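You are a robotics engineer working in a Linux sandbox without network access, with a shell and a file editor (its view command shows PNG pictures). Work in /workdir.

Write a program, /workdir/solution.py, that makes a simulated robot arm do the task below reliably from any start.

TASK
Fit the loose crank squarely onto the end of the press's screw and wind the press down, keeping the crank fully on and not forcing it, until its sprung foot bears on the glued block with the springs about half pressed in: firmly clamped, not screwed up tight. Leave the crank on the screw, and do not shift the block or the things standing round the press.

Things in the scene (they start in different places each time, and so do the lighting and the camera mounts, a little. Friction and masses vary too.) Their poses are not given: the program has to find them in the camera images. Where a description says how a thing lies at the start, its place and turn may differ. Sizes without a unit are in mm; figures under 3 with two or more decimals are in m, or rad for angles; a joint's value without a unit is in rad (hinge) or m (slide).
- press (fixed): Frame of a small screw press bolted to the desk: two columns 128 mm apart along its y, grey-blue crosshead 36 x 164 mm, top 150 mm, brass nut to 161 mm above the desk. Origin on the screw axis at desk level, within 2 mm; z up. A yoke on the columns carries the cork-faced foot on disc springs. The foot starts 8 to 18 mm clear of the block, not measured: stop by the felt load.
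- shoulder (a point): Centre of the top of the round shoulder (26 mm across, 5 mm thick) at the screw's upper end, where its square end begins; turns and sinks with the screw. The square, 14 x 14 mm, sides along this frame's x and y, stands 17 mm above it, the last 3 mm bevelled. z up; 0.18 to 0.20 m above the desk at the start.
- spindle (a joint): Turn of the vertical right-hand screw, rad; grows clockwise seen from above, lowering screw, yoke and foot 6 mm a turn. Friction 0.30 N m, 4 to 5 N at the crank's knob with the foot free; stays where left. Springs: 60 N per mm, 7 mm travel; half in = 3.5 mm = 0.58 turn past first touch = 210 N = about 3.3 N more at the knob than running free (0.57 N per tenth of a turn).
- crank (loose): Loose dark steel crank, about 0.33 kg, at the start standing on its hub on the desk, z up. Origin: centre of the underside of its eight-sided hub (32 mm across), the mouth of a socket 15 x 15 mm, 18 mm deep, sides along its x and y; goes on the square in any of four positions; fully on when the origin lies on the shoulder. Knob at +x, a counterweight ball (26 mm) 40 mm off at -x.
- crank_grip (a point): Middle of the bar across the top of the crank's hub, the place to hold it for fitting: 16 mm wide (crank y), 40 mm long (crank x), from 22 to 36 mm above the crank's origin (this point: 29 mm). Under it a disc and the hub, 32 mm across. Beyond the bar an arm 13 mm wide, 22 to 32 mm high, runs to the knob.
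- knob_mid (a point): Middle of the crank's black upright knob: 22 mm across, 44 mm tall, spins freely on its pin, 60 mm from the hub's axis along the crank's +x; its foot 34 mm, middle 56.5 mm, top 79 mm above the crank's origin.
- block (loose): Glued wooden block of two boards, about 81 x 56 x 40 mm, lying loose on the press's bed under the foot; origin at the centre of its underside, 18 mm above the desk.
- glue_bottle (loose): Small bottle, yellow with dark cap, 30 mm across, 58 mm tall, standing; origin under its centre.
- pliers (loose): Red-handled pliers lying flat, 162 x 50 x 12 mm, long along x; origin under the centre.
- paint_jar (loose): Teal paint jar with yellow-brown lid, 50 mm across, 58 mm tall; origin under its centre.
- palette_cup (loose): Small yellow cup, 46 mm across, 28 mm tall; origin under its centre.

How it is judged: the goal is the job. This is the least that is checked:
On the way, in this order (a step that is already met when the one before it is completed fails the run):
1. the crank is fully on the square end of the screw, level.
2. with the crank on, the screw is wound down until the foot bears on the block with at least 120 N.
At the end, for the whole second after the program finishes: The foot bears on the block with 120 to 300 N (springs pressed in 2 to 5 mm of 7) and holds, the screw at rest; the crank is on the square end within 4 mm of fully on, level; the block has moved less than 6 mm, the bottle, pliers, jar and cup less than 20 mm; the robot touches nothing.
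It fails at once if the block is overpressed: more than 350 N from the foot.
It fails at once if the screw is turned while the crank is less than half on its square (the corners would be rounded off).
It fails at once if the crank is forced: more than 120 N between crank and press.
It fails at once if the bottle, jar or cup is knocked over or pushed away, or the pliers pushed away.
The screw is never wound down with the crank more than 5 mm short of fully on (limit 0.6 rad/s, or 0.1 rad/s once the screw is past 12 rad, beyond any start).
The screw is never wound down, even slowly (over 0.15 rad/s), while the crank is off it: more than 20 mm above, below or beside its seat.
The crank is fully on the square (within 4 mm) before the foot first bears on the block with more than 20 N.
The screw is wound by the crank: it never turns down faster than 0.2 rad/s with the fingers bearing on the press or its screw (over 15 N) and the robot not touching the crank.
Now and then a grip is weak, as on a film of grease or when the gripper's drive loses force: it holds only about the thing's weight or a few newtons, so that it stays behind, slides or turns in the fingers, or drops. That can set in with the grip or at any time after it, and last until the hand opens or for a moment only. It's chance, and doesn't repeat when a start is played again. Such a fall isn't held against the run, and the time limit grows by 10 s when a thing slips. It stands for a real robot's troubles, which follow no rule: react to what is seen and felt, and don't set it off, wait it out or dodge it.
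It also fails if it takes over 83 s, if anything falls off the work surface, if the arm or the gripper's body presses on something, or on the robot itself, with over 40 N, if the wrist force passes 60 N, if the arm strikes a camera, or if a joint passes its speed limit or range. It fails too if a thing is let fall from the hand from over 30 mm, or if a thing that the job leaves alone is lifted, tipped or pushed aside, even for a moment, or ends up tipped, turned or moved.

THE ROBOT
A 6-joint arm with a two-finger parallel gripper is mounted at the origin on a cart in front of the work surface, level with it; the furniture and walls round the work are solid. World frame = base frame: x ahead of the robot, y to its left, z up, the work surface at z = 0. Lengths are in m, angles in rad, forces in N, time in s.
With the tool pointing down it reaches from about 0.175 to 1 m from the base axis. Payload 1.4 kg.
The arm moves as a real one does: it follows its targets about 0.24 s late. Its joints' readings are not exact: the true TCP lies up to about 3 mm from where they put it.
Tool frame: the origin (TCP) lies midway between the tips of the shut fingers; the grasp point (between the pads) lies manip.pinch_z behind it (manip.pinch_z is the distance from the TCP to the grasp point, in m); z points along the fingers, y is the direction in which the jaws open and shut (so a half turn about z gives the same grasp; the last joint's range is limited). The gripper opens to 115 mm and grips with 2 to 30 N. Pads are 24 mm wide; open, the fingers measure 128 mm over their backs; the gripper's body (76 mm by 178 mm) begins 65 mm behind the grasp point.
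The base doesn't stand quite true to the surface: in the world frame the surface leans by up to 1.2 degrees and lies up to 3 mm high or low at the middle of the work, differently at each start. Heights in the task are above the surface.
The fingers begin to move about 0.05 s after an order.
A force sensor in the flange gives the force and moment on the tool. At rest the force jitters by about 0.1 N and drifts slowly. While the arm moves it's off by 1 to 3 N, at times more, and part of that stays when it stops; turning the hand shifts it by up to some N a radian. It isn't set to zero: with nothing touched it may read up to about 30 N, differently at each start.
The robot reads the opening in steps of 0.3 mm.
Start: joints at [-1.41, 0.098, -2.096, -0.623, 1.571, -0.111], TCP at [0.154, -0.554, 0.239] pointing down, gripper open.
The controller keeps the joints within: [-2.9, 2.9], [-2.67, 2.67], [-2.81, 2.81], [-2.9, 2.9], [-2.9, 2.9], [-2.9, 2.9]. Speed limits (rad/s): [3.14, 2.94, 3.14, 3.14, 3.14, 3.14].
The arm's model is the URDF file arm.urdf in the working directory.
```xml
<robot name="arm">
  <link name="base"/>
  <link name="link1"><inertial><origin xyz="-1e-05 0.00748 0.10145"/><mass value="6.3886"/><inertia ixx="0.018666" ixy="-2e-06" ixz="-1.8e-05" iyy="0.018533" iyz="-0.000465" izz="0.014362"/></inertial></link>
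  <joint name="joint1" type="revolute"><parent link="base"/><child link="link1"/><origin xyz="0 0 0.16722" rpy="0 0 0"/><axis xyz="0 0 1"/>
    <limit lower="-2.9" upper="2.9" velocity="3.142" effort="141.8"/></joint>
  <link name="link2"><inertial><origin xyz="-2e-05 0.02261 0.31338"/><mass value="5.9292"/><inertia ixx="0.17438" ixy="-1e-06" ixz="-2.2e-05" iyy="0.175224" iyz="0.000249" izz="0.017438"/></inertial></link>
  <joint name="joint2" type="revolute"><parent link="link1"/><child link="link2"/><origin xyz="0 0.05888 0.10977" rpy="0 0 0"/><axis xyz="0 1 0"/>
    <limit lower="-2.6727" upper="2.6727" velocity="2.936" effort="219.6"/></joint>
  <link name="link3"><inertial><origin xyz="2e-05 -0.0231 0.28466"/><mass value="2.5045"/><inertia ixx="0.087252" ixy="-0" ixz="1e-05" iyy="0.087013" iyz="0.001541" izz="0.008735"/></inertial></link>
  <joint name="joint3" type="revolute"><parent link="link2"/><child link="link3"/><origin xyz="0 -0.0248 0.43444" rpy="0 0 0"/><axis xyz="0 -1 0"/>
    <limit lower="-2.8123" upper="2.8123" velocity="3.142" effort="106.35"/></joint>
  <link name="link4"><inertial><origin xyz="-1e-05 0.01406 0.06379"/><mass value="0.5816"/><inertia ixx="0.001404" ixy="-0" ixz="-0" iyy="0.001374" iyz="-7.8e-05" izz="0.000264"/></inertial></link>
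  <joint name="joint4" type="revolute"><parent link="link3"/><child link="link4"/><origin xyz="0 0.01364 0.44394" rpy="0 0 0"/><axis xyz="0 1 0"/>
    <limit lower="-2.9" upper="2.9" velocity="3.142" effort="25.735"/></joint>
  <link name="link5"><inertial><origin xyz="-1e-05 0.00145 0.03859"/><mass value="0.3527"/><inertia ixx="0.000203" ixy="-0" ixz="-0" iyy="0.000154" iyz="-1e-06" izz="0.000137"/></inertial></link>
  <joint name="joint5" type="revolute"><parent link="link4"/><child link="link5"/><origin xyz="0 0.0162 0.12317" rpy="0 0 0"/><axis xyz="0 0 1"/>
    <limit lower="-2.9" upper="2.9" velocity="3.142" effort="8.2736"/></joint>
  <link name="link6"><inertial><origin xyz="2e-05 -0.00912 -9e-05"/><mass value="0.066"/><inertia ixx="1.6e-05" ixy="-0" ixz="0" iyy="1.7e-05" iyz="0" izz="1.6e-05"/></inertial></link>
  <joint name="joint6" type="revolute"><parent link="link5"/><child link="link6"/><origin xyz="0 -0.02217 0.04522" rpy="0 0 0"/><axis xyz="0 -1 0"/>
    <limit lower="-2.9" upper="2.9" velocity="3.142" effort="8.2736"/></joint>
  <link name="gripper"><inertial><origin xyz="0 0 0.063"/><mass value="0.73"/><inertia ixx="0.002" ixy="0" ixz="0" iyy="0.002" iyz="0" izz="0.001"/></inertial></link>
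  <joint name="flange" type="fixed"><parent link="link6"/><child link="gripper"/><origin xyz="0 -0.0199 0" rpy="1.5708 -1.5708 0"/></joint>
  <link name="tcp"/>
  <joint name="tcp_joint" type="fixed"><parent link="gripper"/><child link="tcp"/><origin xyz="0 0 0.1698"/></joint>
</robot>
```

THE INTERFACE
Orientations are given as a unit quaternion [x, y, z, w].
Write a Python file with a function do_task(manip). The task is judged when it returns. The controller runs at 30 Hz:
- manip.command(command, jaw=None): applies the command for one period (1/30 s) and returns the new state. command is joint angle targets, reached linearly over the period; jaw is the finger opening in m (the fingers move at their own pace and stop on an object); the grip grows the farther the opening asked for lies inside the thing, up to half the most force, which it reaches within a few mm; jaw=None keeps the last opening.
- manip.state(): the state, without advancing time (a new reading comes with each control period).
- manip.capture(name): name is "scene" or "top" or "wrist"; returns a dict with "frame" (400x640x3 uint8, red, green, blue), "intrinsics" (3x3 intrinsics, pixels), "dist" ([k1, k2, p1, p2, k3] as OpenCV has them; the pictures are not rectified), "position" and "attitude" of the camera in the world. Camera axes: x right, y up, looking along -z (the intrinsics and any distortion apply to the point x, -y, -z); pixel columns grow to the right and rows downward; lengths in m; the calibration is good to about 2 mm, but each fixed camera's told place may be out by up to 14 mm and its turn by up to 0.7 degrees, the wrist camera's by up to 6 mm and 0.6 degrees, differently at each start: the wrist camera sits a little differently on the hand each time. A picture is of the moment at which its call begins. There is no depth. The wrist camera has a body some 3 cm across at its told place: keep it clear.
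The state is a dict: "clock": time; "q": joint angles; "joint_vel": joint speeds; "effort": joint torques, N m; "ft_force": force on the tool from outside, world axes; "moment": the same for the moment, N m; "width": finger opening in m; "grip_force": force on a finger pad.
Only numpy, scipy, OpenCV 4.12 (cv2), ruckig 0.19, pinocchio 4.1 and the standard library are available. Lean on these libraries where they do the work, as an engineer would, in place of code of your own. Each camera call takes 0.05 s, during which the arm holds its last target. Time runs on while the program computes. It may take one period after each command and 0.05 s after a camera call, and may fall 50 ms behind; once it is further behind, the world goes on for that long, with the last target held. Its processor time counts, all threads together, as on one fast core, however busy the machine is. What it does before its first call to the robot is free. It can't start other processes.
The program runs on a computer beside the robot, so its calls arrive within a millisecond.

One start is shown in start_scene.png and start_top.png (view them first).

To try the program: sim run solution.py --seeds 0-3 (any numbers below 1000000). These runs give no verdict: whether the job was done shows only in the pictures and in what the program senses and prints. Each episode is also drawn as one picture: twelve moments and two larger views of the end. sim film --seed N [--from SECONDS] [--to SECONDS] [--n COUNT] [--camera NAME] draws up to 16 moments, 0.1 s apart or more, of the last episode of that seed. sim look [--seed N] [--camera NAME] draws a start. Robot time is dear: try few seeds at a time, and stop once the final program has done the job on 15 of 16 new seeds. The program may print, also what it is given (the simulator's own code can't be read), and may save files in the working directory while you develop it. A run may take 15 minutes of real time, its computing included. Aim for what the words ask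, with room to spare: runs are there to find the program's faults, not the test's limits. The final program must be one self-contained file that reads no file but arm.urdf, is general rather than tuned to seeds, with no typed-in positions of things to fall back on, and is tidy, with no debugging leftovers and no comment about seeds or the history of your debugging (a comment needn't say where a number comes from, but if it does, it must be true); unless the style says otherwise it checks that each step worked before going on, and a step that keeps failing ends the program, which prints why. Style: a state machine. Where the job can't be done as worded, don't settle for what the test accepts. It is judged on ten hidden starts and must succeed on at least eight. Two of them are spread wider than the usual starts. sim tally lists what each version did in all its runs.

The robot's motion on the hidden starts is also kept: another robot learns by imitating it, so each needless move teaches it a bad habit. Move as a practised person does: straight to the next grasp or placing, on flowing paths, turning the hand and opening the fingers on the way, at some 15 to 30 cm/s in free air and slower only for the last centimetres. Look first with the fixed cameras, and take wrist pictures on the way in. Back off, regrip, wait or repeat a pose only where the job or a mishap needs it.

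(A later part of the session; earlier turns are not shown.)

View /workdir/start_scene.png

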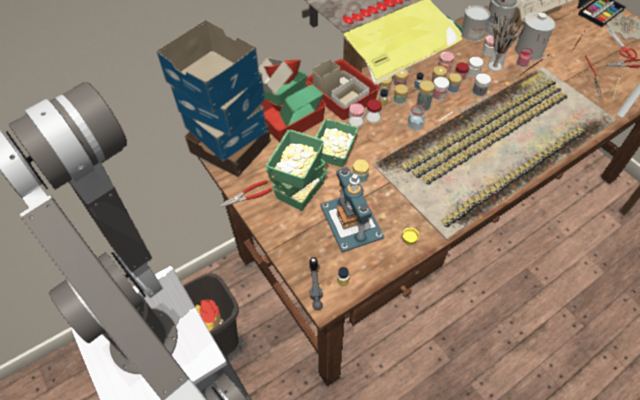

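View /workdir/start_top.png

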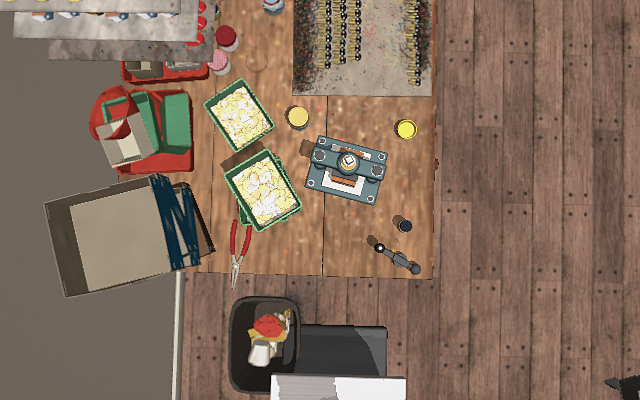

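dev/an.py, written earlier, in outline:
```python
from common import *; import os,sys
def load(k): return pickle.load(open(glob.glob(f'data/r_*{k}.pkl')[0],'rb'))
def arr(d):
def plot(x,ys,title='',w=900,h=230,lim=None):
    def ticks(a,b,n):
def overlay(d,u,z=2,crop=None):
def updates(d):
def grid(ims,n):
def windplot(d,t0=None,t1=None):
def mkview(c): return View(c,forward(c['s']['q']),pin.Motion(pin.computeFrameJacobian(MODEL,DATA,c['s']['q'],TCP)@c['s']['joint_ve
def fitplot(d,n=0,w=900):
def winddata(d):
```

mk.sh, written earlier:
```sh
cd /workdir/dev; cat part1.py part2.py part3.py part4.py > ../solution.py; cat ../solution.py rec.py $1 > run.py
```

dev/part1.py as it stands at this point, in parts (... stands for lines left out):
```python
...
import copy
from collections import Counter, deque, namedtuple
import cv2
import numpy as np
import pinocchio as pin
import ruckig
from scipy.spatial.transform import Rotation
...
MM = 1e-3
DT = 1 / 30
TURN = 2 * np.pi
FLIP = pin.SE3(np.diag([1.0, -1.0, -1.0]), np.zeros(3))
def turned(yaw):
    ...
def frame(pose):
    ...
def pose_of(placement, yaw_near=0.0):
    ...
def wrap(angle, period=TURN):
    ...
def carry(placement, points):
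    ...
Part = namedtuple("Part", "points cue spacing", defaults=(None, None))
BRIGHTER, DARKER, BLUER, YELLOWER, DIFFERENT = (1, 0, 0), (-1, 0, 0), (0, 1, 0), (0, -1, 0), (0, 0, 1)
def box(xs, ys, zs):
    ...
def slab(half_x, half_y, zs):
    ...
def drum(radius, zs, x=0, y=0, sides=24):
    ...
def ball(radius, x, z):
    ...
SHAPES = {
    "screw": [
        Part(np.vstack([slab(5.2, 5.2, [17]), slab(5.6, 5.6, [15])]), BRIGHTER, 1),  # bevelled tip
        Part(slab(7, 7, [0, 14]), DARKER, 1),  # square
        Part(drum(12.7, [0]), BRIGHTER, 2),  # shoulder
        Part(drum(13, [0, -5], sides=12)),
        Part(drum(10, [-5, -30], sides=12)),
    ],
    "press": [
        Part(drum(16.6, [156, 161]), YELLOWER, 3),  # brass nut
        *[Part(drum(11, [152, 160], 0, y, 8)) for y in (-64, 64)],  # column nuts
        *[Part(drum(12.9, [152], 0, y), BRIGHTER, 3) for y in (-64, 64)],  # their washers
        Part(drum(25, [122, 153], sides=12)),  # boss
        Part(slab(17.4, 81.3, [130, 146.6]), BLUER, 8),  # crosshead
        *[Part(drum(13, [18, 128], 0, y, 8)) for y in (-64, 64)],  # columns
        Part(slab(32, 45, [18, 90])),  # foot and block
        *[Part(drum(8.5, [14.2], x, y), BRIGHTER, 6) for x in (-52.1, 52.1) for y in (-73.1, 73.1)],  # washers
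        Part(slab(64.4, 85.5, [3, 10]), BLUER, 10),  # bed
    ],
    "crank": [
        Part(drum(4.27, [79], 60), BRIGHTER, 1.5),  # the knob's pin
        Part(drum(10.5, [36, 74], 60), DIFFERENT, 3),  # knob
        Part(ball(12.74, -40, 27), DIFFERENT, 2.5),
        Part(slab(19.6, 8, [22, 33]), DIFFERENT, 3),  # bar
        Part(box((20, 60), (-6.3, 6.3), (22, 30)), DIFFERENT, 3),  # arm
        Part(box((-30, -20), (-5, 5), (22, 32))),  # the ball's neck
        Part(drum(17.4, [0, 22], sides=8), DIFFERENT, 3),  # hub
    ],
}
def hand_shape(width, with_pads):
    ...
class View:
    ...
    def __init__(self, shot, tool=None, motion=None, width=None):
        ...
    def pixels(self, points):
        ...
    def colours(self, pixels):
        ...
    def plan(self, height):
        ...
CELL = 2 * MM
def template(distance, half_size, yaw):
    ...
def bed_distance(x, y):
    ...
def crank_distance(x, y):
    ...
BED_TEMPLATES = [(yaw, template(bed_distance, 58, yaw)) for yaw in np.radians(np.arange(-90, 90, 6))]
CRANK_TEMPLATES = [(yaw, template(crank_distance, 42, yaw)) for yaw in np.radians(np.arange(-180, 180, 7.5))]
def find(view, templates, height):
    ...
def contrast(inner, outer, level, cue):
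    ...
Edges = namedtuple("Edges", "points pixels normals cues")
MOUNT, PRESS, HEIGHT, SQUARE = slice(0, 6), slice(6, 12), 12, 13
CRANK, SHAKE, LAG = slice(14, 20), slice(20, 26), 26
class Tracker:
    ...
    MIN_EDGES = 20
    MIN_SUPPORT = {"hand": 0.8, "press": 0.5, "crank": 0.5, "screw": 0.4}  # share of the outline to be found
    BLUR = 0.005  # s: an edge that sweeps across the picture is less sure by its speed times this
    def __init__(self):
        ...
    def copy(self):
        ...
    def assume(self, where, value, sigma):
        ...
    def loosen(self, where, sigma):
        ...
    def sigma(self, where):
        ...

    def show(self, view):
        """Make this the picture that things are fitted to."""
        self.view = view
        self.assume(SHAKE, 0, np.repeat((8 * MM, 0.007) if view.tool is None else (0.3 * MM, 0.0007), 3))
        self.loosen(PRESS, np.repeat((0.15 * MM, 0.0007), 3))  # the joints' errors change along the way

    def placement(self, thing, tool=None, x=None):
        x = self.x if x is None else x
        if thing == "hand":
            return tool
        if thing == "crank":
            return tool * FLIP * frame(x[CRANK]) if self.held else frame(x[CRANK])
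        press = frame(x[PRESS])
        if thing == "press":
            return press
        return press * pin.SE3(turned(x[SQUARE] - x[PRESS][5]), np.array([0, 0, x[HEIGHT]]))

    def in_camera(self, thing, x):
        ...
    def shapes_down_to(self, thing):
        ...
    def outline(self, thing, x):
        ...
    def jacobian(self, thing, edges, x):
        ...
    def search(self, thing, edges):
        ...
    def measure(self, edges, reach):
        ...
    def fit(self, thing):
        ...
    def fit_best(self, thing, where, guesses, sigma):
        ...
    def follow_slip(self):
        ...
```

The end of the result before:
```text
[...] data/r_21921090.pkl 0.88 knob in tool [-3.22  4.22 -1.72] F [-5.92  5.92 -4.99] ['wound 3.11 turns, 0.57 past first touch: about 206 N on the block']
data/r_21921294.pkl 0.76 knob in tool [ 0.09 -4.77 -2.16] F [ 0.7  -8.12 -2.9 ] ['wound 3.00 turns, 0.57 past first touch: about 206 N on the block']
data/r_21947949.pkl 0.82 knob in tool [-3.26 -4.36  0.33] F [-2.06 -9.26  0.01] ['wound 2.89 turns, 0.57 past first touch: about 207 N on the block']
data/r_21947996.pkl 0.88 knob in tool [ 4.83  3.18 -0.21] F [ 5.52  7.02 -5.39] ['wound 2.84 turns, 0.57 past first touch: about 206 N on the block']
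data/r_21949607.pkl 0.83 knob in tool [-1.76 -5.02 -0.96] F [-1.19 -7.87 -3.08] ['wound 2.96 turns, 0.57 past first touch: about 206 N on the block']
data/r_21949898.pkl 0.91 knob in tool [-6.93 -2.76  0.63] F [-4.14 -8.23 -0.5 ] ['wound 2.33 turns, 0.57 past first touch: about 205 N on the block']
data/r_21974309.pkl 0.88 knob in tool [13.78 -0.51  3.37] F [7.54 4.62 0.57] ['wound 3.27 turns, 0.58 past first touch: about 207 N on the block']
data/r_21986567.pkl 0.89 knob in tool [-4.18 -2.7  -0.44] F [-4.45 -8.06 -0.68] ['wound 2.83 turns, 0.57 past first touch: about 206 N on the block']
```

```bash
cd /workdir/dev; cat > t22.py <<'X'
from an import *
from scipy.ndimage import gaussian_filter1d as G
ims=[]
for k in ('21918538','21974309','21947996','21949898','21921090','21986567'):
    d=load(k); N=d['notes']
    A=arr(d); t=A['clock']; tw=[a for a,b in N if b=='wind'][-1]; tl=[a for a,b in N if b=='leave'][0]
    m=(t>tw)&(t<tl+.2); iz=np.where((t<tw)&(A['width']>.035))[0][-3:]
    F=A['ft_force'][m]-A['ft_force'][iz].mean(0); M=A['moment'][m]-A['moment'][iz].mean(0)
    R=np.array([forward(q).rotation for q in A['q'][m]]); Ft=np.einsum('ni,nij->nj',F,R); Mt=np.einsum('ni,nij->nj',M,R)
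    fy=-Mt[:,0]/.2; fx=Mt[:,1]/.2
    off=G(Mt[:,2]*fy,4)/(G(fy*fy,4)+2)
    ims.append(plot(t[m],[G(Ft[:,0],1),fy,off*1e3,fx],k+' Fx Fy off Fx(M)',w=1000,h=260,lim=(-11,11)))
grid(ims,1)
X
python3 t22.py
```

View /tmp/m.png

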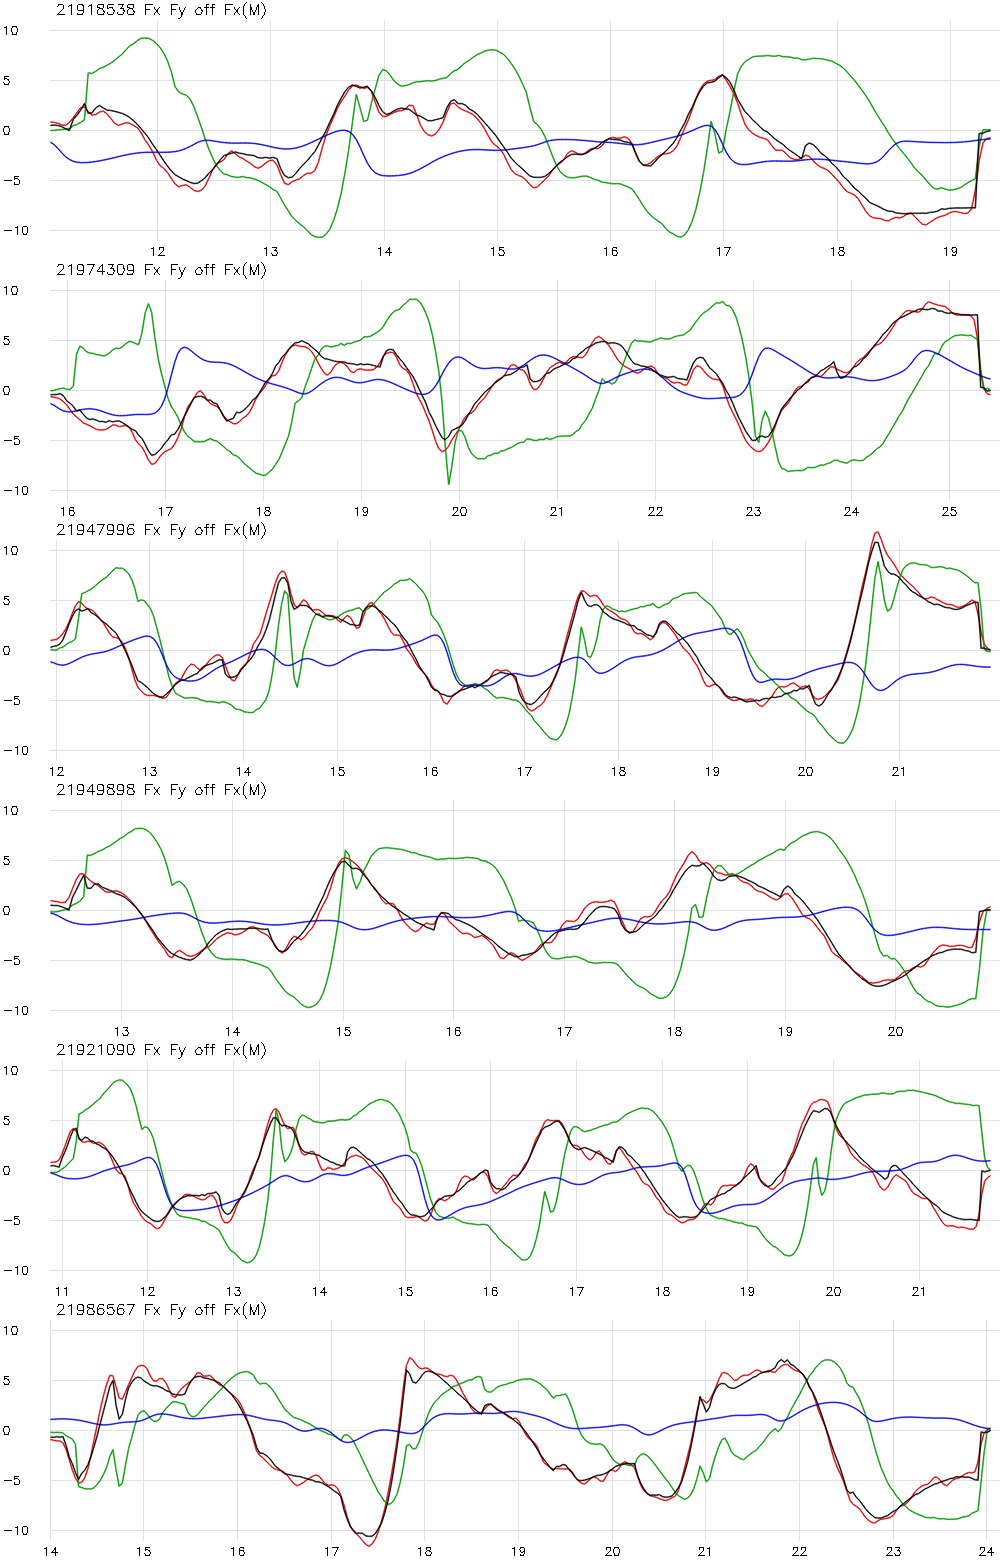

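```bash
cd /workdir/dev; cat t6.py; cat common.py | head -40; ls ../data/look | head -5
```

```text
from common import *; import time
exec(open('part1.py').read()+open('part2.py').read()); WRIST_RANGE=2.7
c=pickle.load(open(sorted(glob.glob('../data/p0*'))[0],'rb'))['top']; out=[]; out2=[]
for i in range(100,148):
    c['frame']=cv2.imread(f'../data/look/top_{i}.png')[...,::-1].copy(); v=View(c); t=time.process_time()
    p=find(v,BED_TEMPLATES,.02); k=find(v,CRANK_TEMPLATES,.03); t1=time.process_time()
    T=Tracker(); T.assume(PRESS,[p[1],p[2],0,0,0,p[3]],[.05,.05,.003,.012,.012,.06]); T.assume(CRANK,[k[1],k[2],0,0,0,k[3]],[.05,.05,.003,.012,.012,.06])
    T.search=lambda *a:(0,0)
    T.update(v,['press','crank']); del T.search
    v.camera=v.camera*pin.exp6(T.x[SHAKE]); T.x[SHAKE]=0
    x=T.x; x[SQUARE]=square_yaw(v,T.placement('screw').translation+[0,0,.012])
    u=v.pixels(T.in_camera('screw',v,x).translation).round().astype(int)
    im=cv2.resize(c['frame'][u[1]-12:u[1]+12,u[0]-12:u[0]+12,::-1],None,fx=9,fy=9,interpolation=cv2.INTER_CUBIC)
    cv2.polylines(im,[((v.pixels(carry(T.in_camera('screw',v,x),slab(13,13,[16])[[0,1,3,2]]))-u+12.5)*9).astype(np.int32)],True,(0,0,255))
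    out.append(im); t=time.process_time()
    O=Obstacles(v,T.placement('press'),T.placement('crank')); g,room=choose_grasp(T.placement('crank'),O,-1.3)
    print(i,np.degrees(g[:2]),round(g[2]*1e3),round(room*1e3),round(time.process_time()-t,3))
    rgb,P=v.plan(.05); im=rgb[...,::-1].clip(0,255).astype(np.uint8)
    for (D,h),col in zip(O.layers[::-1],((0,255,255),(90,90,90),(0,0,0),(255,0,255),(255,0,0),(0,255,0))): im[D<=0]=col
    for q in carry(T.placement('crank')*g.tool(),BODY_POINTS): cv2.circle(im,tuple(((q[:2]-O.corner)/CELL).round().astype(int)),1,(255,255,255))
    if g[1] or g[2] or room<.012: out2.append(im)
out2+=[out2[0]*0]*18
cv2.imwrite('/tmp/m.png',np.vstack([np.hstack(out[i:i+8]) for i in range(0,48,8)]))
cv2.imwrite('/tmp/m2.png',np.vstack([np.hstack(out2[i:i+6]) for i in range(0,18,6)]))
import numpy as np, pinocchio as pin, pickle, cv2, glob
from scipy.spatial.transform import Rotation as R
np.set_printoptions(precision=4,suppress=True,linewidth=160)
model=pin.buildModelFromUrdf('/workdir/arm.urdf'); data=model.createData(); fid=model.getFrameId('tcp')
def fk(q):
    pin.framesForwardKinematics(model,data,np.asarray(q)); return data.oMf[fid].homogeneous.copy()
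def camT(c):
    T=np.eye(4); T[:3,:3]=R.from_quat(c['attitude']).as_matrix()@np.diag([1,-1,-1]); T[:3,3]=c['position']; return T
def ray(c,uv):
    p=cv2.undistortPoints(np.array([[uv]],float),c['intrinsics'],c['dist'])[0,0]
    return camT(c)[:3,:3]@np.r_[p,1]
def onz(c,uv,z):
    d=ray(c,uv); return c['position']+d*(z-c['position'][2])/d[2]
top_100.png
top_101.png
top_102.png
top_103.png
top_104.png
```

```bash
cd /workdir/dev; cat > t6.py <<'X'
from common import *; import time,sys
exec(open('part1.py').read()+open('part2.py').read()); WRIST_RANGE=2.7
c=pickle.load(open(sorted(glob.glob('../data/p0*'))[0],'rb'))['top']; out=[]; out2=[]
for i in range(100,148):
    c['frame']=cv2.imread(f'../data/look/top_{i}.png')[...,::-1].copy(); v=View(c)
    T=Tracker()
    for where, templates, height in ((PRESS, BED_TEMPLATES, 0.02), (CRANK, CRANK_TEMPLATES, 0.03)):
        x, y, yaw = find(v, templates, height)
        T.assume(where, [x, y, 0, 0, 0, yaw], [0.05, 0.05, 4 * MM, 0.012, 0.012, 0.06])
    T.show(v); sp=T.fit('press'); sc=T.fit('crank')
    v.camera=v.camera*pin.exp6(T.x[SHAKE])
    O=Obstacles(v,T.placement('press'),T.placement('crank')); g,room=choose_grasp(T.placement('crank'),O,-1.3)
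    print(i,'%.2f %.2f'%(sp,sc),T.x[CRANK][[0,1,5]].round(3),T.x[PRESS][[0,1,5]].round(3),np.degrees(g[:2]),round(g[2]*1e3),round(room*1e3))
    rgb,P=v.plan(BIN_HEIGHT); im=rgb[...,::-1].clip(0,255).astype(np.uint8)
    for (D,h),col in zip(O.layers[::-1],((0,255,255),(90,90,90),(0,0,0),(255,0,255),(255,0,0),(0,255,0))): im[abs(D)<=.0021]=col
    for q in carry(T.placement('crank')*g.tool(),BODY_POINTS): cv2.circle(im,tuple(((q[:2]-O.corner)/CELL).round().astype(int)),1,(255,255,255))
    cv2.putText(im,'%d %d %d'%(i,np.degrees(g[1]),g[2]*1e3),(5,330),0,.6,(255,255,255),2)
    if g[1] or g[2] or room<.012: out2.append(im)
out2+=[out2[0]*0]*20
cv2.imwrite('/tmp/m.png',np.vstack([np.hstack(out2[i:i+5]) for i in range(0,20,5)]))
X
python3 t6.py
```

View /tmp/m.png

View /workdir/start_scene.png

```text
100 0.68 0.92 [0.42  0.041 2.911] [ 0.605 -0.018 -0.346] [180.   0.] 0 29
101 0.56 0.99 [ 0.41   0.084 -0.389] [ 0.583 -0.003  0.028] [0. 0.] -6 12
102 0.81 0.99 [ 0.532 -0.002  2.621] [ 0.64  -0.112 -0.133] [180.   0.] 24 12
103 0.65 0.97 [ 0.458 -0.062 -1.429] [ 0.583 -0.055  0.231] [0. 0.] -12 10
104 0.83 0.00 [ 0.406 -0.098 -0.785] [ 0.598 -0.094 -0.272] [0. 0.] 6 7
105 0.81 1.00 [ 0.511 -0.076 -0.536] [ 0.69  -0.036  0.01 ] [0. 0.] 0 41
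106 0.66 0.83 [0.414 0.069 1.408] [ 0.58   0.011 -0.064] [180.   0.] 0 28
107 0.65 0.95 [ 0.431 -0.072 -0.94 ] [ 0.589 -0.018 -0.219] [0. 0.] 0 20
108 0.87 0.00 [ 0.508  0.01  -1.309] [ 0.618 -0.115 -0.147] [0. 0.] 0 27
109 0.71 0.96 [ 0.411 -0.105  1.703] [ 0.613 -0.002 -0.174] [180.   0.] 0 41
110 0.84 0.00 [ 0.39 -0.04  1.44] [ 0.617 -0.     0.215] [180.   0.] -6 6
111 0.82 0.00 [ 0.478 -0.132 -1.309] [ 0.602 -0.029  0.113] [0. 0.] 0 18
112 0.79 0.00 [ 0.44  -0.028 -1.833] [ 0.582 -0.105 -0.338] [0. 0.] 0 34
113 0.80 1.00 [0.461 0.066 2.299] [ 0.566 -0.081  0.029] [180.   0.] 24 13
114 0.81 0.77 [ 0.469 -0.109  1.845] [ 0.633 -0.047  0.115] [180.   0.] 0 29
115 0.84 0.00 [ 0.428 -0.058  1.833] [ 0.654  0.01  -0.095] [180.   0.] 0 53
116 0.86 0.00 [ 0.4   -0.088  2.487] [ 0.576 -0.01   0.271] [180.   0.] 0 41
117 0.90 1.00 [ 0.547 -0.013  1.014] [ 0.676 -0.034 -0.139] [180.   0.] 12 12
118 0.86 0.99 [ 0.456  0.024 -2.398] [ 0.601 -0.008  0.15 ] [0. 0.] 0 24
119 0.80 0.00 [ 0.522 -0.06  -2.094] [ 0.664 -0.004  0.081] [0. 0.] 0 25
120 0.85 1.00 [ 0.437 -0.041 -0.388] [ 0.546 -0.072 -0.162] [  0. -10.] 0 22
121 0.54 0.00 [0.404 0.138 1.833] [ 0.536 -0.068  0.044] [180.   0.] 18 12
122 0.82 0.00 [ 0.444 -0.062 -1.571] [ 0.633 -0.08  -0.198] [0. 0.] 0 20
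123 0.91 0.00 [ 0.498 -0.014  2.487] [ 0.66  -0.092 -0.254] [180.   0.] 0 28
124 0.62 0.89 [0.418 0.073 1.484] [ 0.57  -0.109 -0.13 ] [180. -20.] 24 14
125 0.82 1.00 [ 0.425 -0.081 -1.804] [ 0.635 -0.046 -0.263] [0. 0.] 0 32
126 0.86 0.99 [ 0.451 -0.101 -2.357] [ 0.57  -0.043  0.332] [0. 0.] 0 12
127 0.83 1.00 [ 0.46  -0.003  0.483] [ 0.601 -0.027  0.271] [180.   0.] 0 41
128 0.86 0.88 [ 0.488  0.017 -3.09 ] [ 0.653 -0.032 -0.064] [180.   0.] 6 13
129 0.62 0.99 [0.427 0.075 1.584] [0.578 0.011 0.23 ] [180. -20.] 0 16
130 0.78 0.95 [ 0.495 -0.1   -1.565] [ 0.688 -0.056 -0.241] [0. 0.] 0 25
131 0.68 1.00 [ 0.463  0.052 -0.794] [ 0.581 -0.076 -0.125] [0. 0.] -24 13
132 0.84 1.00 [0.43  0.042 1.554] [ 0.537 -0.012  0.22 ] [180.   0.] 30 4
133 0.81 0.00 [ 0.404 -0.096  1.833] [0.677 0.022 0.054] [180.   0.] -6 8
134 0.81 1.00 [ 0.394  0.081 -1.22 ] [ 0.594 -0.015  0.182] [0. 0.] -6 13
135 0.82 0.54 [ 0.554 -0.098  2.853] [ 0.688 -0.032  0.304] [180.   0.] 0 33
136 0.74 0.99 [ 0.43  -0.059  1.327] [ 0.555 -0.026 -0.134] [180.   0.] 18 12
137 0.87 0.85 [ 0.435 -0.004 -0.727] [ 0.554 -0.114 -0.298] [0. 0.] 0 39
138 0.81 0.90 [ 0.452  0.05  -1.029] [ 0.607 -0.006  0.282] [0. 0.] -24 12
139 0.90 0.00 [ 0.416 -0.082  1.178] [ 0.62  -0.072 -0.342] [180.   0.] 0 41
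140 0.88 1.00 [ 0.476 -0.038 -2.709] [ 0.637  0.003 -0.223] [0. 0.] 0 40
141 0.65 0.86 [ 0.415 -0.048  0.866] [ 0.593 -0.063 -0.344] [180.   0.] 0 40
142 0.87 0.00 [0.43  0.076 2.225] [ 0.549 -0.074  0.293] [180.   0.] 6 13
143 0.85 1.00 [ 0.437 -0.13  -2.395] [0.609 0.005 0.222] [0. 0.] 0 17
144 0.78 1.00 [0.469 0.04  2.064] [ 0.59  -0.056 -0.289] [180.   0.] 24 11
145 0.88 0.00 [ 0.504 -0.14  -3.142] [ 0.69   0.004 -0.331] [180.   0.] 0 41
146 0.72 0.99 [ 0.491 -0.019  0.576] [ 0.621 -0.088 -0.214] [180.   0.] 0 17
147 0.83 0.94 [ 0.484 -0.001 -2.688] [ 0.614 -0.021  0.036] [0. 0.] 0 26
```

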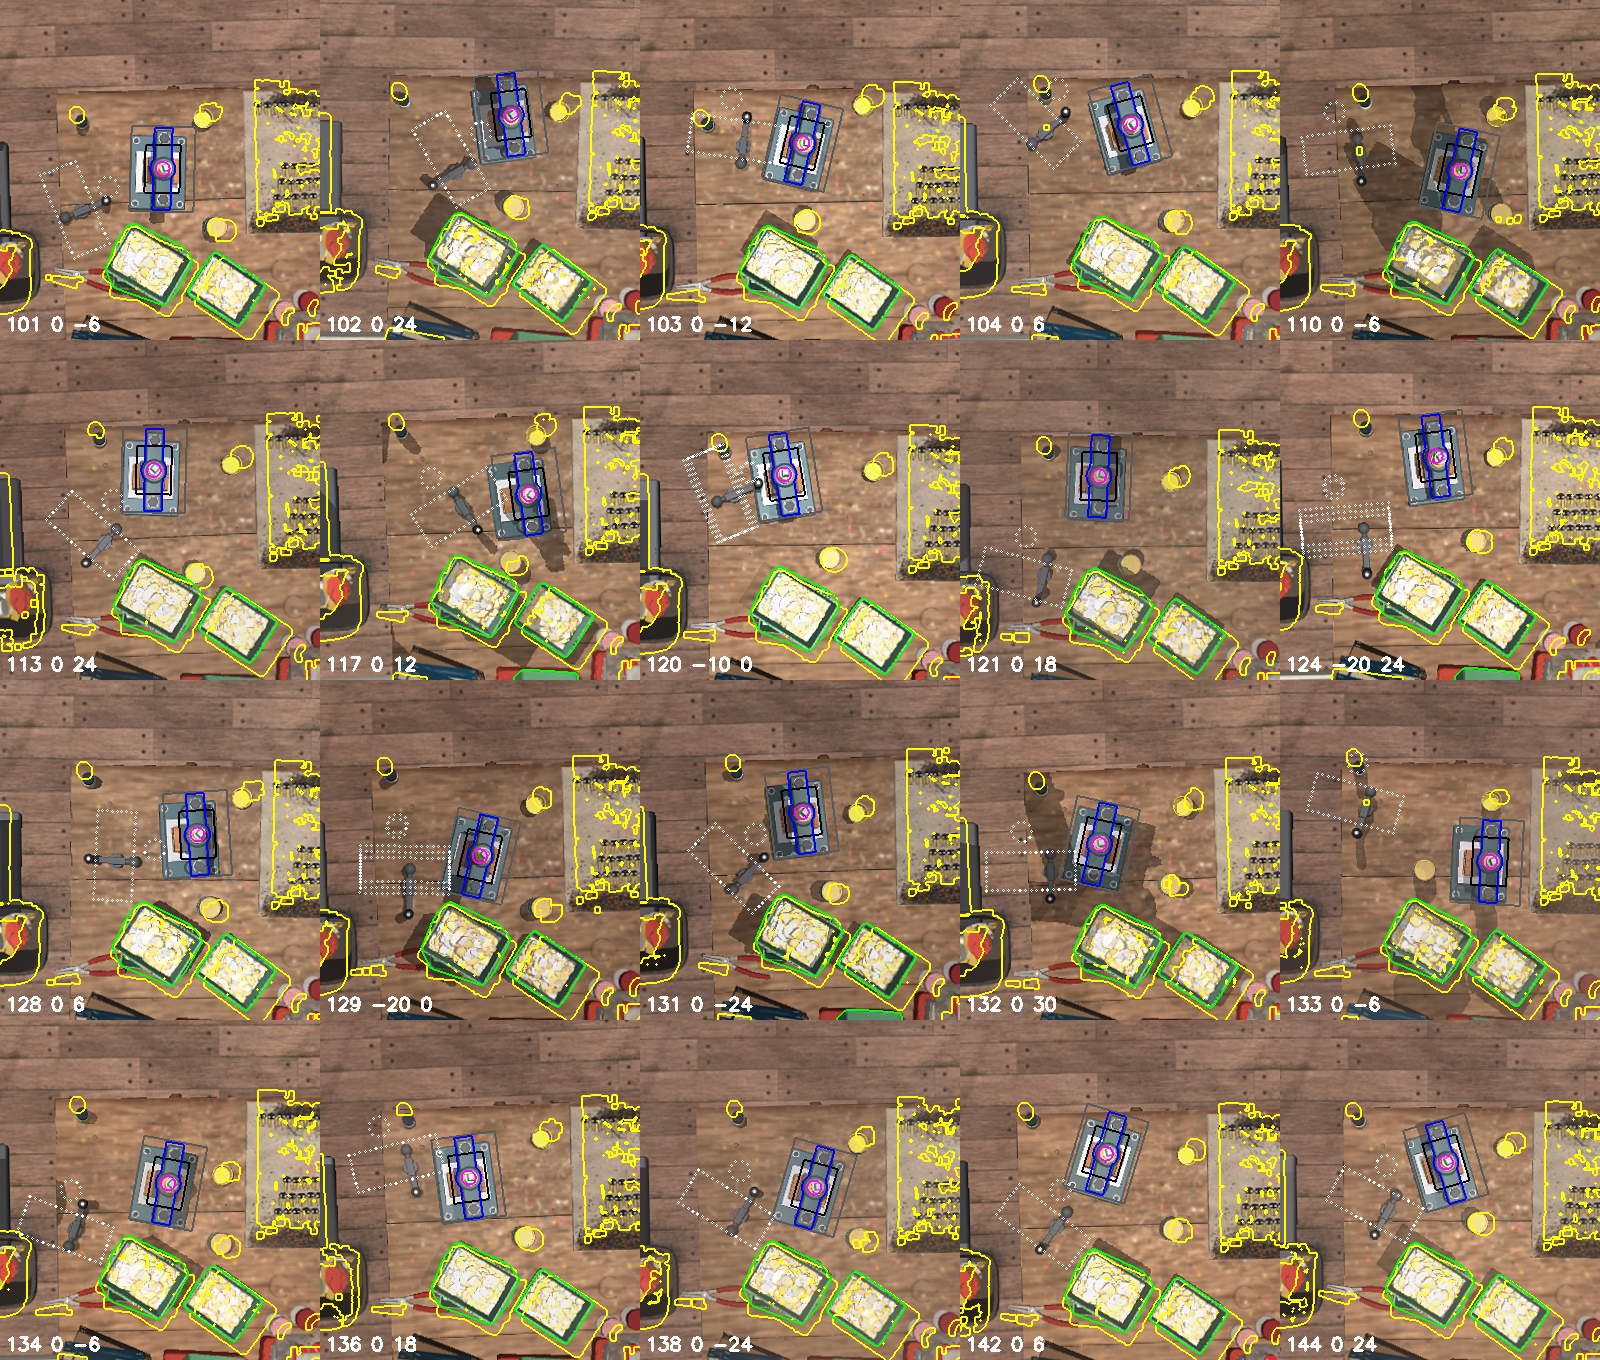

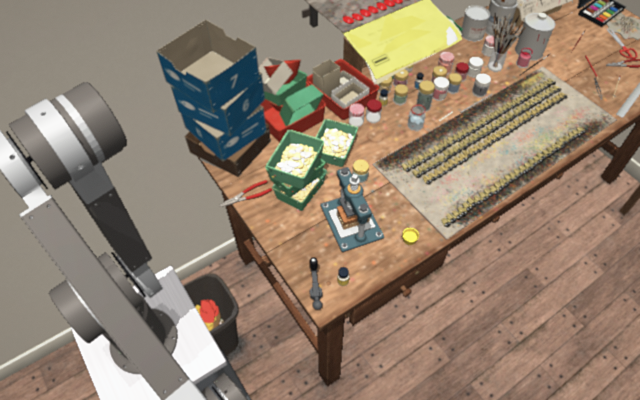

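```bash
cd /workdir/dev; python3 - <<'X'
s=open('part1.py').read()
s=s.replace('''    def placement(self, thing, tool=None, x=None):''','''    def corrected_view(self):
        """The fixed camera's picture, with the error found in its told place taken out."""
        view = copy.copy(self.view)
        view.camera = view.camera * pin.exp6(self.x[SHAKE])
        return view

    def discover(self, thing, where, templates, height):
        """Find a thing anywhere in the top picture and fit it; returns its support."""
        x, y, yaw = find(self.corrected_view(), templates, height)
        guesses = [[x, y, 0, 0, 0, yaw + turn] for turn in (0, -0.09, 0.09)]
        return self.fit_best(thing, where, guesses, [0.05, 0.05, 4 * MM, 0.012, 0.012, 0.06])

    def placement(self, thing, tool=None, x=None):''')
open('part1.py','w').write(s)
s=open('t6.py').read()
a=s.index('    for where, templ'); b=s.index('    O=Obst')
s=s[:a]+"    t=time.process_time(); T.show(v); sp=T.discover('press',PRESS,BED_TEMPLATES,.02); sc=T.discover('crank',CRANK,CRANK_TEMPLATES,.03); v=T.corrected_view(); t=time.process_time()-t\n"+s[b:]
s=s.replace("round(room*1e3))","round(room*1e3),'%.2f'%t,T.x[SHAKE]*1e3,T.x[CRANK][2:5]*1e3)").replace("import time,sys","import time,sys; np.set_printoptions(precision=1)")
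open('t6.py','w').write(s)
X
python3 t6.py
```

```text
100 0.69 0.93 [0.4 0.  2.9] [ 0.6 -0.  -0.3] [180.   0.] 0 29 0.43 [  0.   -0.  -13.8   3.    2.1   1.1] [-0.4  2.8  3. ]
101 0.55 0.99 [ 0.4  0.1 -0.4] [ 0.6 -0.   0. ] [0. 0.] -6 13 0.43 [ 0.1  0.2 -5.9  7.3 -1.4  0.6] [-0.1  0.7  3.2]
102 0.81 0.99 [ 0.5 -0.   2.6] [ 0.6 -0.1 -0.1] [180.   0.] 24 12 0.44 [  0.1   0.2 -11.6   7.4  -3.9   0.9] [-0.5 -2.7  4.2]
103 0.84 1.00 [ 0.5 -0.1 -1.4] [ 0.6 -0.1  0.2] [0. 0.] -12 10 0.42 [  0.    0.3 -11.9  11.   -1.4  -0.6] [-0.3 -0.9  6.8]
104 0.85 1.00 [ 0.4 -0.1 -0.7] [ 0.6 -0.1 -0.3] [0. 0.] 0 32 0.43 [ 0.2  0.5  1.3 11.1 -4.8  1.6] [ 0.2 -2.4  6.9]
105 0.82 1.00 [ 0.5 -0.1 -0.5] [ 0.7 -0.   0. ] [0. 0.] 0 41 0.41 [ 0.1  0.3 -9.9  9.5 -1.3 -1.1] [-0.  -2.3  4.2]
106 0.65 0.85 [0.4 0.1 1.4] [ 0.6  0.  -0.1] [180.   0.] 0 29 0.40 [ 0.   0.  -4.9  2.1 -0.4  0.1] [ 0.2 -0.7  4. ]
107 0.70 0.99 [ 0.4 -0.1 -0.9] [ 0.6 -0.  -0.2] [0. 0.] 0 22 0.39 [ 0.2  0.3 -7.7  8.2 -2.9 -0.4] [-0.2 -3.2  4.9]
108 0.87 0.94 [ 0.5  0.  -1.3] [ 0.6 -0.1 -0.1] [0. 0.] 0 27 0.43 [ 0.1  0.3 -5.6 11.1 -3.  -1.6] [-0.1 -1.2  3.3]
109 0.71 1.00 [ 0.4 -0.1  1.7] [ 0.6 -0.  -0.2] [180.   0.] 0 40 0.44 [ 0.   0.  -5.7  1.7 -1.3  1.5] [-0.1 -0.3  6.4]
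110 0.84 1.00 [ 0.4 -0.   1.5] [ 0.6 -0.   0.2] [180.   0.] 0 58 0.40 [  0.1   0.3 -10.1  12.6  -0.2   0.3] [-0.3  0.5  4.7]
111 0.82 0.97 [ 0.5 -0.1 -1.3] [ 0.6 -0.   0.1] [0. 0.] -12 16 0.38 [ 0.2  0.4  0.4  9.1 -4.   2.2] [ 0.1 -0.3  6.6]
112 0.82 0.97 [ 0.5 -0.  -1.8] [ 0.6 -0.1 -0.3] [0. 0.] 0 20 0.39 [ 0.1  0.3 -9.9 12.  -1.7  0.4] [-0.6 -1.6  6.2]
113 0.81 1.00 [0.5 0.1 2.3] [ 0.6 -0.1  0. ] [180.   0.] 24 13 0.39 [ -0.   -0.  -16.9   4.7   1.1  -1.5] [-0.9  1.3  4.9]
114 0.82 1.00 [ 0.5 -0.1  1.8] [ 0.6 -0.   0.1] [180.   0.] 0 28 0.39 [ 0.1  0.3 -9.6 10.1 -1.6  1.2] [-0.5 -0.8  6.3]
115 0.85 1.00 [ 0.4 -0.1  1.9] [ 0.7  0.  -0.1] [180.   0.] 0 47 0.39 [ 0.1  0.3 -9.7 11.7 -2.3  2. ] [-0.2 -1.   5.5]
116 0.86 1.00 [ 0.4 -0.1  2.5] [ 0.6 -0.   0.3] [180.   0.] 0 40 0.39 [-0.   0.3 -4.9  8.9  0.3 -0.9] [-0.8 -1.5  5.5]
117 0.91 1.00 [ 0.5 -0.   1. ] [ 0.7 -0.  -0.1] [180.   0.] 18 16 0.39 [  0.2   0.1 -13.3   6.   -3.3   0.3] [-0.1 -1.2  1. ]
118 0.87 1.00 [ 0.5  0.  -2.4] [ 0.6 -0.   0.2] [0. 0.] 0 23 0.40 [  0.1   0.2 -15.6   9.1  -0.6  -1. ] [-0.6  0.5  4.8]
119 0.80 0.96 [ 0.5 -0.1 -2.1] [ 0.7 -0.   0.1] [0. 0.] 0 16 0.39 [  0.1   0.3 -10.6  11.3  -0.   -1. ] [-0.5 -0.6  3. ]
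120 0.85 1.00 [ 0.4 -0.  -0.4] [ 0.5 -0.1 -0.2] [  0. -10.] 0 22 0.37 [ -0.1   0.  -11.3   6.3   1.7   0.7] [-0.2 -1.   0.8]
121 0.58 0.82 [0.4 0.1 1.8] [ 0.5 -0.1  0. ] [180.   0.] 30 13 0.38 [ 0.   0.2 -6.3  8.6 -1.   0.5] [-0.5  0.4  1.7]
122 0.82 1.00 [ 0.5 -0.1 -1.6] [ 0.6 -0.1 -0.2] [0. 0.] 0 48 0.39 [-0.2  0.4 -5.7 10.9  3.1 -1.5] [0.2 1.9 5.2]
123 0.91 1.00 [ 0.5 -0.   2.5] [ 0.7 -0.1 -0.3] [180.   0.] 0 26 0.38 [ -0.1   0.3 -11.5  10.    2.7  -0.1] [-0.8  1.7  5.1]
124 0.62 0.89 [0.4 0.1 1.5] [ 0.6 -0.1 -0.1] [180. -20.] 24 14 0.37 [-0.1  0.1 -8.1  4.8  0.6  0.3] [-0.1  0.4  3.9]
125 0.82 1.00 [ 0.4 -0.1 -1.8] [ 0.6 -0.  -0.3] [0. 0.] 0 32 0.42 [  0.2   0.1 -10.8   4.7  -3.9   0. ] [-0.7 -2.4  4.1]
126 0.86 1.00 [ 0.5 -0.1 -2.4] [ 0.6 -0.   0.3] [0. 0.] 0 12 0.41 [-0.2  0.3 -3.3  7.   3.   0.2] [-0.2  3.1  4.4]
127 0.83 1.00 [ 0.5 -0.   0.5] [ 0.6 -0.   0.3] [180.   0.] 0 39 0.45 [ 0.1  0.1 -7.3  4.5 -3.2 -2.2] [ 0.2 -1.5  1.1]
128 0.86 0.92 [ 0.5  0.  -3.1] [ 0.7 -0.  -0.1] [180.   0.] 6 13 0.42 [-0.   0.3 -5.9  8.   1.6  1.3] [-0.3  1.2  2.1]
129 0.66 0.99 [0.4 0.1 1.6] [0.6 0.  0.2] [180. -20.] 0 18 0.41 [-0.   0.2 -2.1  4.6  0.3  0.4] [-0.2  1.3  6.3]
130 0.79 0.99 [ 0.5 -0.1 -1.6] [ 0.7 -0.1 -0.2] [0. 0.] 0 26 0.40 [ -0.    0.2 -10.3   7.6   2.6   0.8] [-0.5 -1.   4.8]
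131 0.80 1.00 [ 0.5  0.1 -0.8] [ 0.6 -0.1 -0.1] [0. 0.] -24 13 0.40 [  0.1   0.3 -11.3  10.   -0.6   0.7] [-0.5 -4.7  4.3]
132 0.85 1.00 [0.4 0.  1.6] [ 0.5 -0.   0.2] [180.   0.] 30 6 0.42 [ -0.1   0.1 -12.2   7.1   3.5   1.1] [-1.   4.4  5.1]
133 0.81 1.00 [ 0.4 -0.1  1.9] [0.7 0.  0.1] [180.   0.] 0 40 0.39 [ -0.    0.3 -16.4  11.8   0.7   1.1] [-0.8  1.   6.1]
134 0.82 1.00 [ 0.4  0.1 -1.2] [ 0.6 -0.   0.2] [0. 0.] -6 13 0.41 [ 0.2  0.3 -2.9  8.1 -4.9  1.9] [-0.3 -2.2  6. ]
135 0.83 1.00 [ 0.6 -0.1  2.8] [ 0.7 -0.   0.3] [180.   0.] 0 28 0.38 [ -0.    0.2 -16.6   9.8  -1.    1.3] [-1.1 -0.1  5.5]
136 0.75 1.00 [ 0.4 -0.1  1.3] [ 0.6 -0.  -0.1] [180.   0.] 18 12 0.39 [  0.1   0.1 -12.1   6.2   0.1  -0.1] [-0.4  1.1  3.5]
137 0.88 1.00 [ 0.4 -0.  -0.7] [ 0.6 -0.1 -0.3] [0. 0.] 0 39 0.40 [-0.   0.3 -4.8  9.4 -0.6 -0. ] [ 0.4 -1.5  4.7]
138 0.82 1.00 [ 0.5  0.  -1. ] [ 0.6 -0.   0.3] [0. 0.] -24 13 0.38 [-0.1  0.3 -8.5 10.1  1.1  1.1] [0.4 1.1 5. ]
139 0.90 1.00 [ 0.4 -0.1  1.1] [ 0.6 -0.1 -0.3] [180.   0.] 0 42 0.42 [-0.   0.3 -9.4  9.5 -0.2 -1.1] [-0.4  0.4  5.8]
140 0.88 1.00 [ 0.5 -0.  -2.7] [ 0.6  0.  -0.2] [0. 0.] 0 40 0.40 [-0.   0.2 -4.3  7.5  0.1  1.6] [-0.6  0.2  4. ]
141 0.67 0.92 [ 0.4 -0.   0.9] [ 0.6 -0.1 -0.3] [180.   0.] 0 41 0.41 [-0.  -0.  -7.7  2.2 -1.   1.2] [0.2 1.8 2.9]
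142 0.87 1.00 [0.4 0.1 2.2] [ 0.6 -0.1  0.3] [180.   0.] 18 11 0.43 [-0.1  0.4 -4.9 12.  -0.2 -0.7] [-0.2 -2.5  7.2]
143 0.87 1.00 [ 0.4 -0.1 -2.4] [0.6 0.  0.2] [0. 0.] 0 17 0.44 [  0.2  -0.1 -16.4   2.7  -1.5  -1.5] [-0.9 -3.   2.3]
144 0.78 1.00 [0.5 0.  2.1] [ 0.6 -0.1 -0.3] [180.   0.] 24 11 0.45 [ -0.1   0.1 -12.9   7.4   2.7  -0.1] [-0.8  2.3  5.6]
145 0.89 0.99 [ 0.5 -0.1 -3.2] [ 0.7  0.  -0.3] [180.   0.] 0 46 0.45 [ -0.1   0.3 -13.9   9.5   3.    0.3] [-1.  -0.4  4.8]
146 0.74 0.99 [ 0.5 -0.   0.6] [ 0.6 -0.1 -0.2] [180.   0.] 0 18 0.47 [ -0.1   0.1 -13.3   6.    1.9  -0.5] [-0.7  1.6 -1.4]
147 0.83 1.00 [ 0.5 -0.  -2.7] [ 0.6 -0.   0. ] [0. 0.] 0 26 0.44 [-0.1  0.4 -8.  11.1  2.7 -1.6] [-0.6  1.6  4.8]
```

```bash
cd /workdir/dev; cat > t23.py <<'X'
from common import *; import time,sys
exec(open('part1.py').read()+open('part2.py').read()); WRIST_RANGE=2.7
c=pickle.load(open(sorted(glob.glob('../data/p0*'))[0],'rb'))['top']; out=[]
for i in (101,121,124,106,129,141):
    c['frame']=cv2.imread(f'../data/look/top_{i}.png')[...,::-1].copy(); v=View(c)
    T=Tracker(); T.show(v); sp=T.discover('press',PRESS,BED_TEMPLATES,.02); sc=T.discover('crank',CRANK,CRANK_TEMPLATES,.03)
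    z=4; im=cv2.resize(c['frame'][...,::-1],None,fx=z,fy=z,interpolation=cv2.INTER_CUBIC); P=[]
    for th in ('press','crank'):
        e=T.outline(th,T.x); off,ok=T.measure(e,2); P.append(e.pixels)
        for p,k in zip(e.pixels,ok&(abs(off)<1)): cv2.circle(im,tuple(((p+.5)*z-.5).round().astype(int)),1,(0,255,0) if k else (0,0,255),-1)
    P=np.vstack(P); u=((P.max(0)+P.min(0))/2*z).astype(int); out.append(im[u[1]-300:u[1]+300,u[0]-300:u[0]+300])
cv2.imwrite('/tmp/m.png',np.vstack([np.hstack(out[i:i+3]) for i in (0,3)]))
X
python3 t23.py
```

View /tmp/m.png

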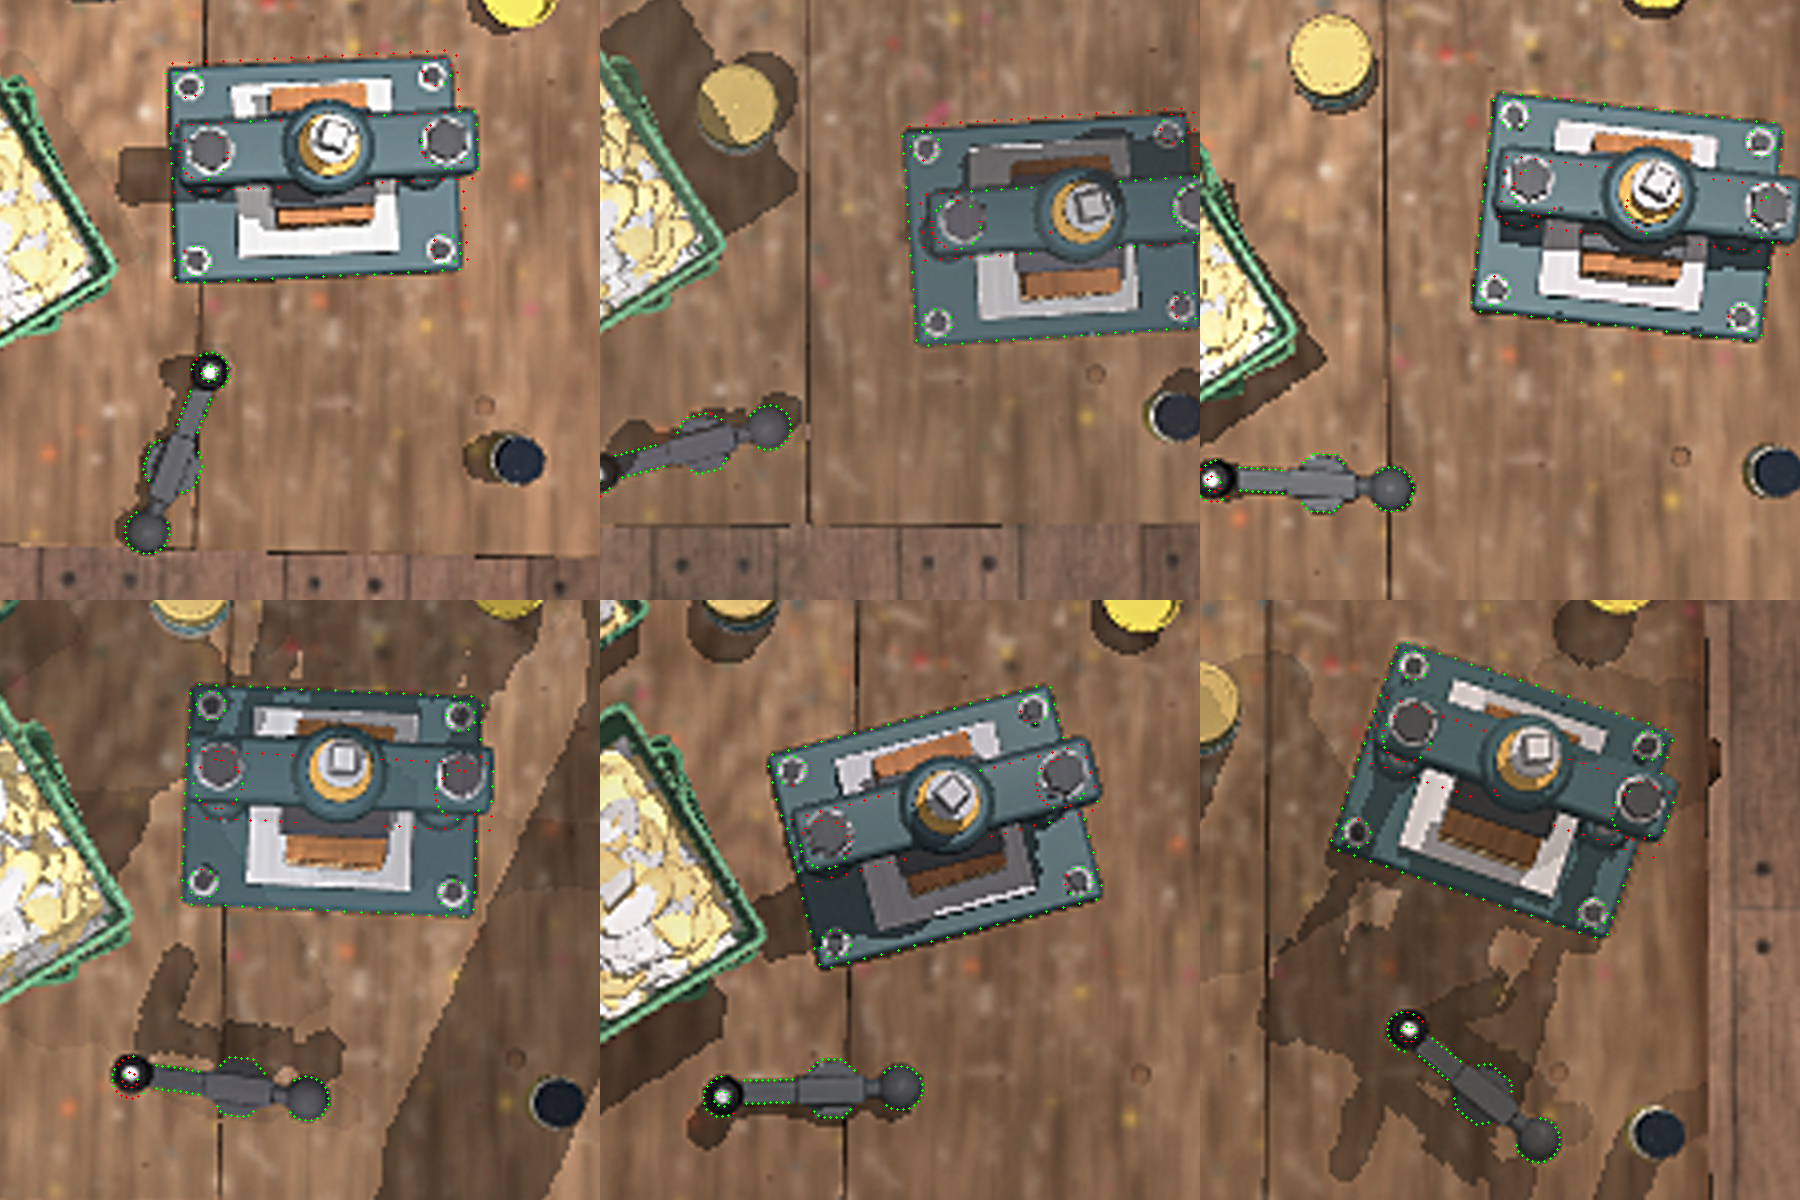

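```bash
cd /workdir/dev; sh mk.sh; cat > t24.py <<'X'
from an import *
for f in sorted(glob.glob('data/r_*.pkl')):
    d=pickle.load(open(f,'rb')); s=''
    for c in d['pics']:
        if c['name']=='top':
            T=Tracker(); T.show(View(c)); sp=T.discover('press',PRESS,BED_TEMPLATES,.02); sc=T.discover('crank',CRANK,CRANK_TEMPLATES,.03); s+=' [%.2f %.2f]'%(sp,sc)
    W=[(round(d['pics'][u['pic']]['s']['clock'],1),round(float(u['support']['crank']),2)) for u in d['upd'] if 'crank' in u['support'] and not u['held'] and u['x'][16]<.1 and d['pics'][u['pic']]['name']=='wrist']
    print(f[7:15],s,W)
X
python3 t24.py
```

```text
21881562  [0.90 1.00] [(2.6, 1.0), (2.9, 0.99), (3.2, 0.99), (3.5, 0.96), (3.8, 0.99)]
21881607  [0.86 1.00] [(2.2, 0.93), (2.5, 0.98), (2.8, 0.98), (3.1, 0.93), (3.4, 0.96)]
21918538  [0.90 1.00] [(2.8, 1.0), (3.1, 0.96), (3.4, 0.98), (3.6, 0.98), (3.9, 0.99)]
21920615  [0.86 1.00] [(2.5, 0.54), (2.8, 0.91), (3.1, 1.0), (3.4, 0.97), (3.6, 0.88)]
21921090  [0.85 1.00] [(2.6, 0.85), (2.9, 0.92), (3.2, 0.96), (3.5, 0.91), (3.8, 0.87)]
21921294  [0.83 1.00] [(2.8, 0.57), (3.1, 0.75), (3.4, 0.97), (3.7, 0.96), (3.9, 0.89)]
21943059  []
21947949  [0.87 0.99] [(2.6, 0.95), (2.9, 1.0), (3.1, 1.0), (3.4, 0.99), (3.7, 0.98)]
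21947996  [0.85 1.00] [(3.0, 0.94), (3.3, 0.97), (3.6, 0.95), (3.9, 0.9), (4.1, 0.85)]
21948557  []
21949607  [0.83 1.00] [(2.8, 0.77), (3.1, 0.88), (3.4, 0.97), (3.6, 0.93), (3.9, 0.9)]
21949898  [0.88 1.00] [(2.2, 0.97), (2.5, 0.93), (2.8, 0.95), (3.1, 0.97), (3.4, 0.98)]
21974309  [0.85 1.00] [(2.6, 0.96), (2.9, 1.0), (3.2, 0.96), (3.5, 0.93), (3.8, 0.92), (5.7, 0.88), (5.7, 0.0), (5.7, 0.0)]
21977562  [0.92 1.00] [0.93 0.00] [0.92 0.51] [(2.9, 0.95), (3.2, 0.93), (3.5, 0.92), (3.8, 0.89), (4.0, 0.88), (7.3, 0.0), (7.3, 0.0), (7.3, 0.0)]
21980545  [0.85 1.00] [0.78 0.70] [(2.8, 0.97), (3.1, 1.0), (3.4, 0.99), (3.7, 1.0), (4.0, 0.99), (7.8, 0.89), (7.8, 0.85), (7.8, 0.77), (11.2, 0.63), (11.4, 0.0), (11.7, 0.0), (12.0, 0.0), (12.3, 0.0)]
21986567  [0.83 1.00] [(2.9, 0.93), (3.2, 0.98), (3.5, 1.0), (3.8, 0.98), (4.0, 0.93), (6.8, 0.91), (6.8, 0.0), (6.8, 0.0)]
```

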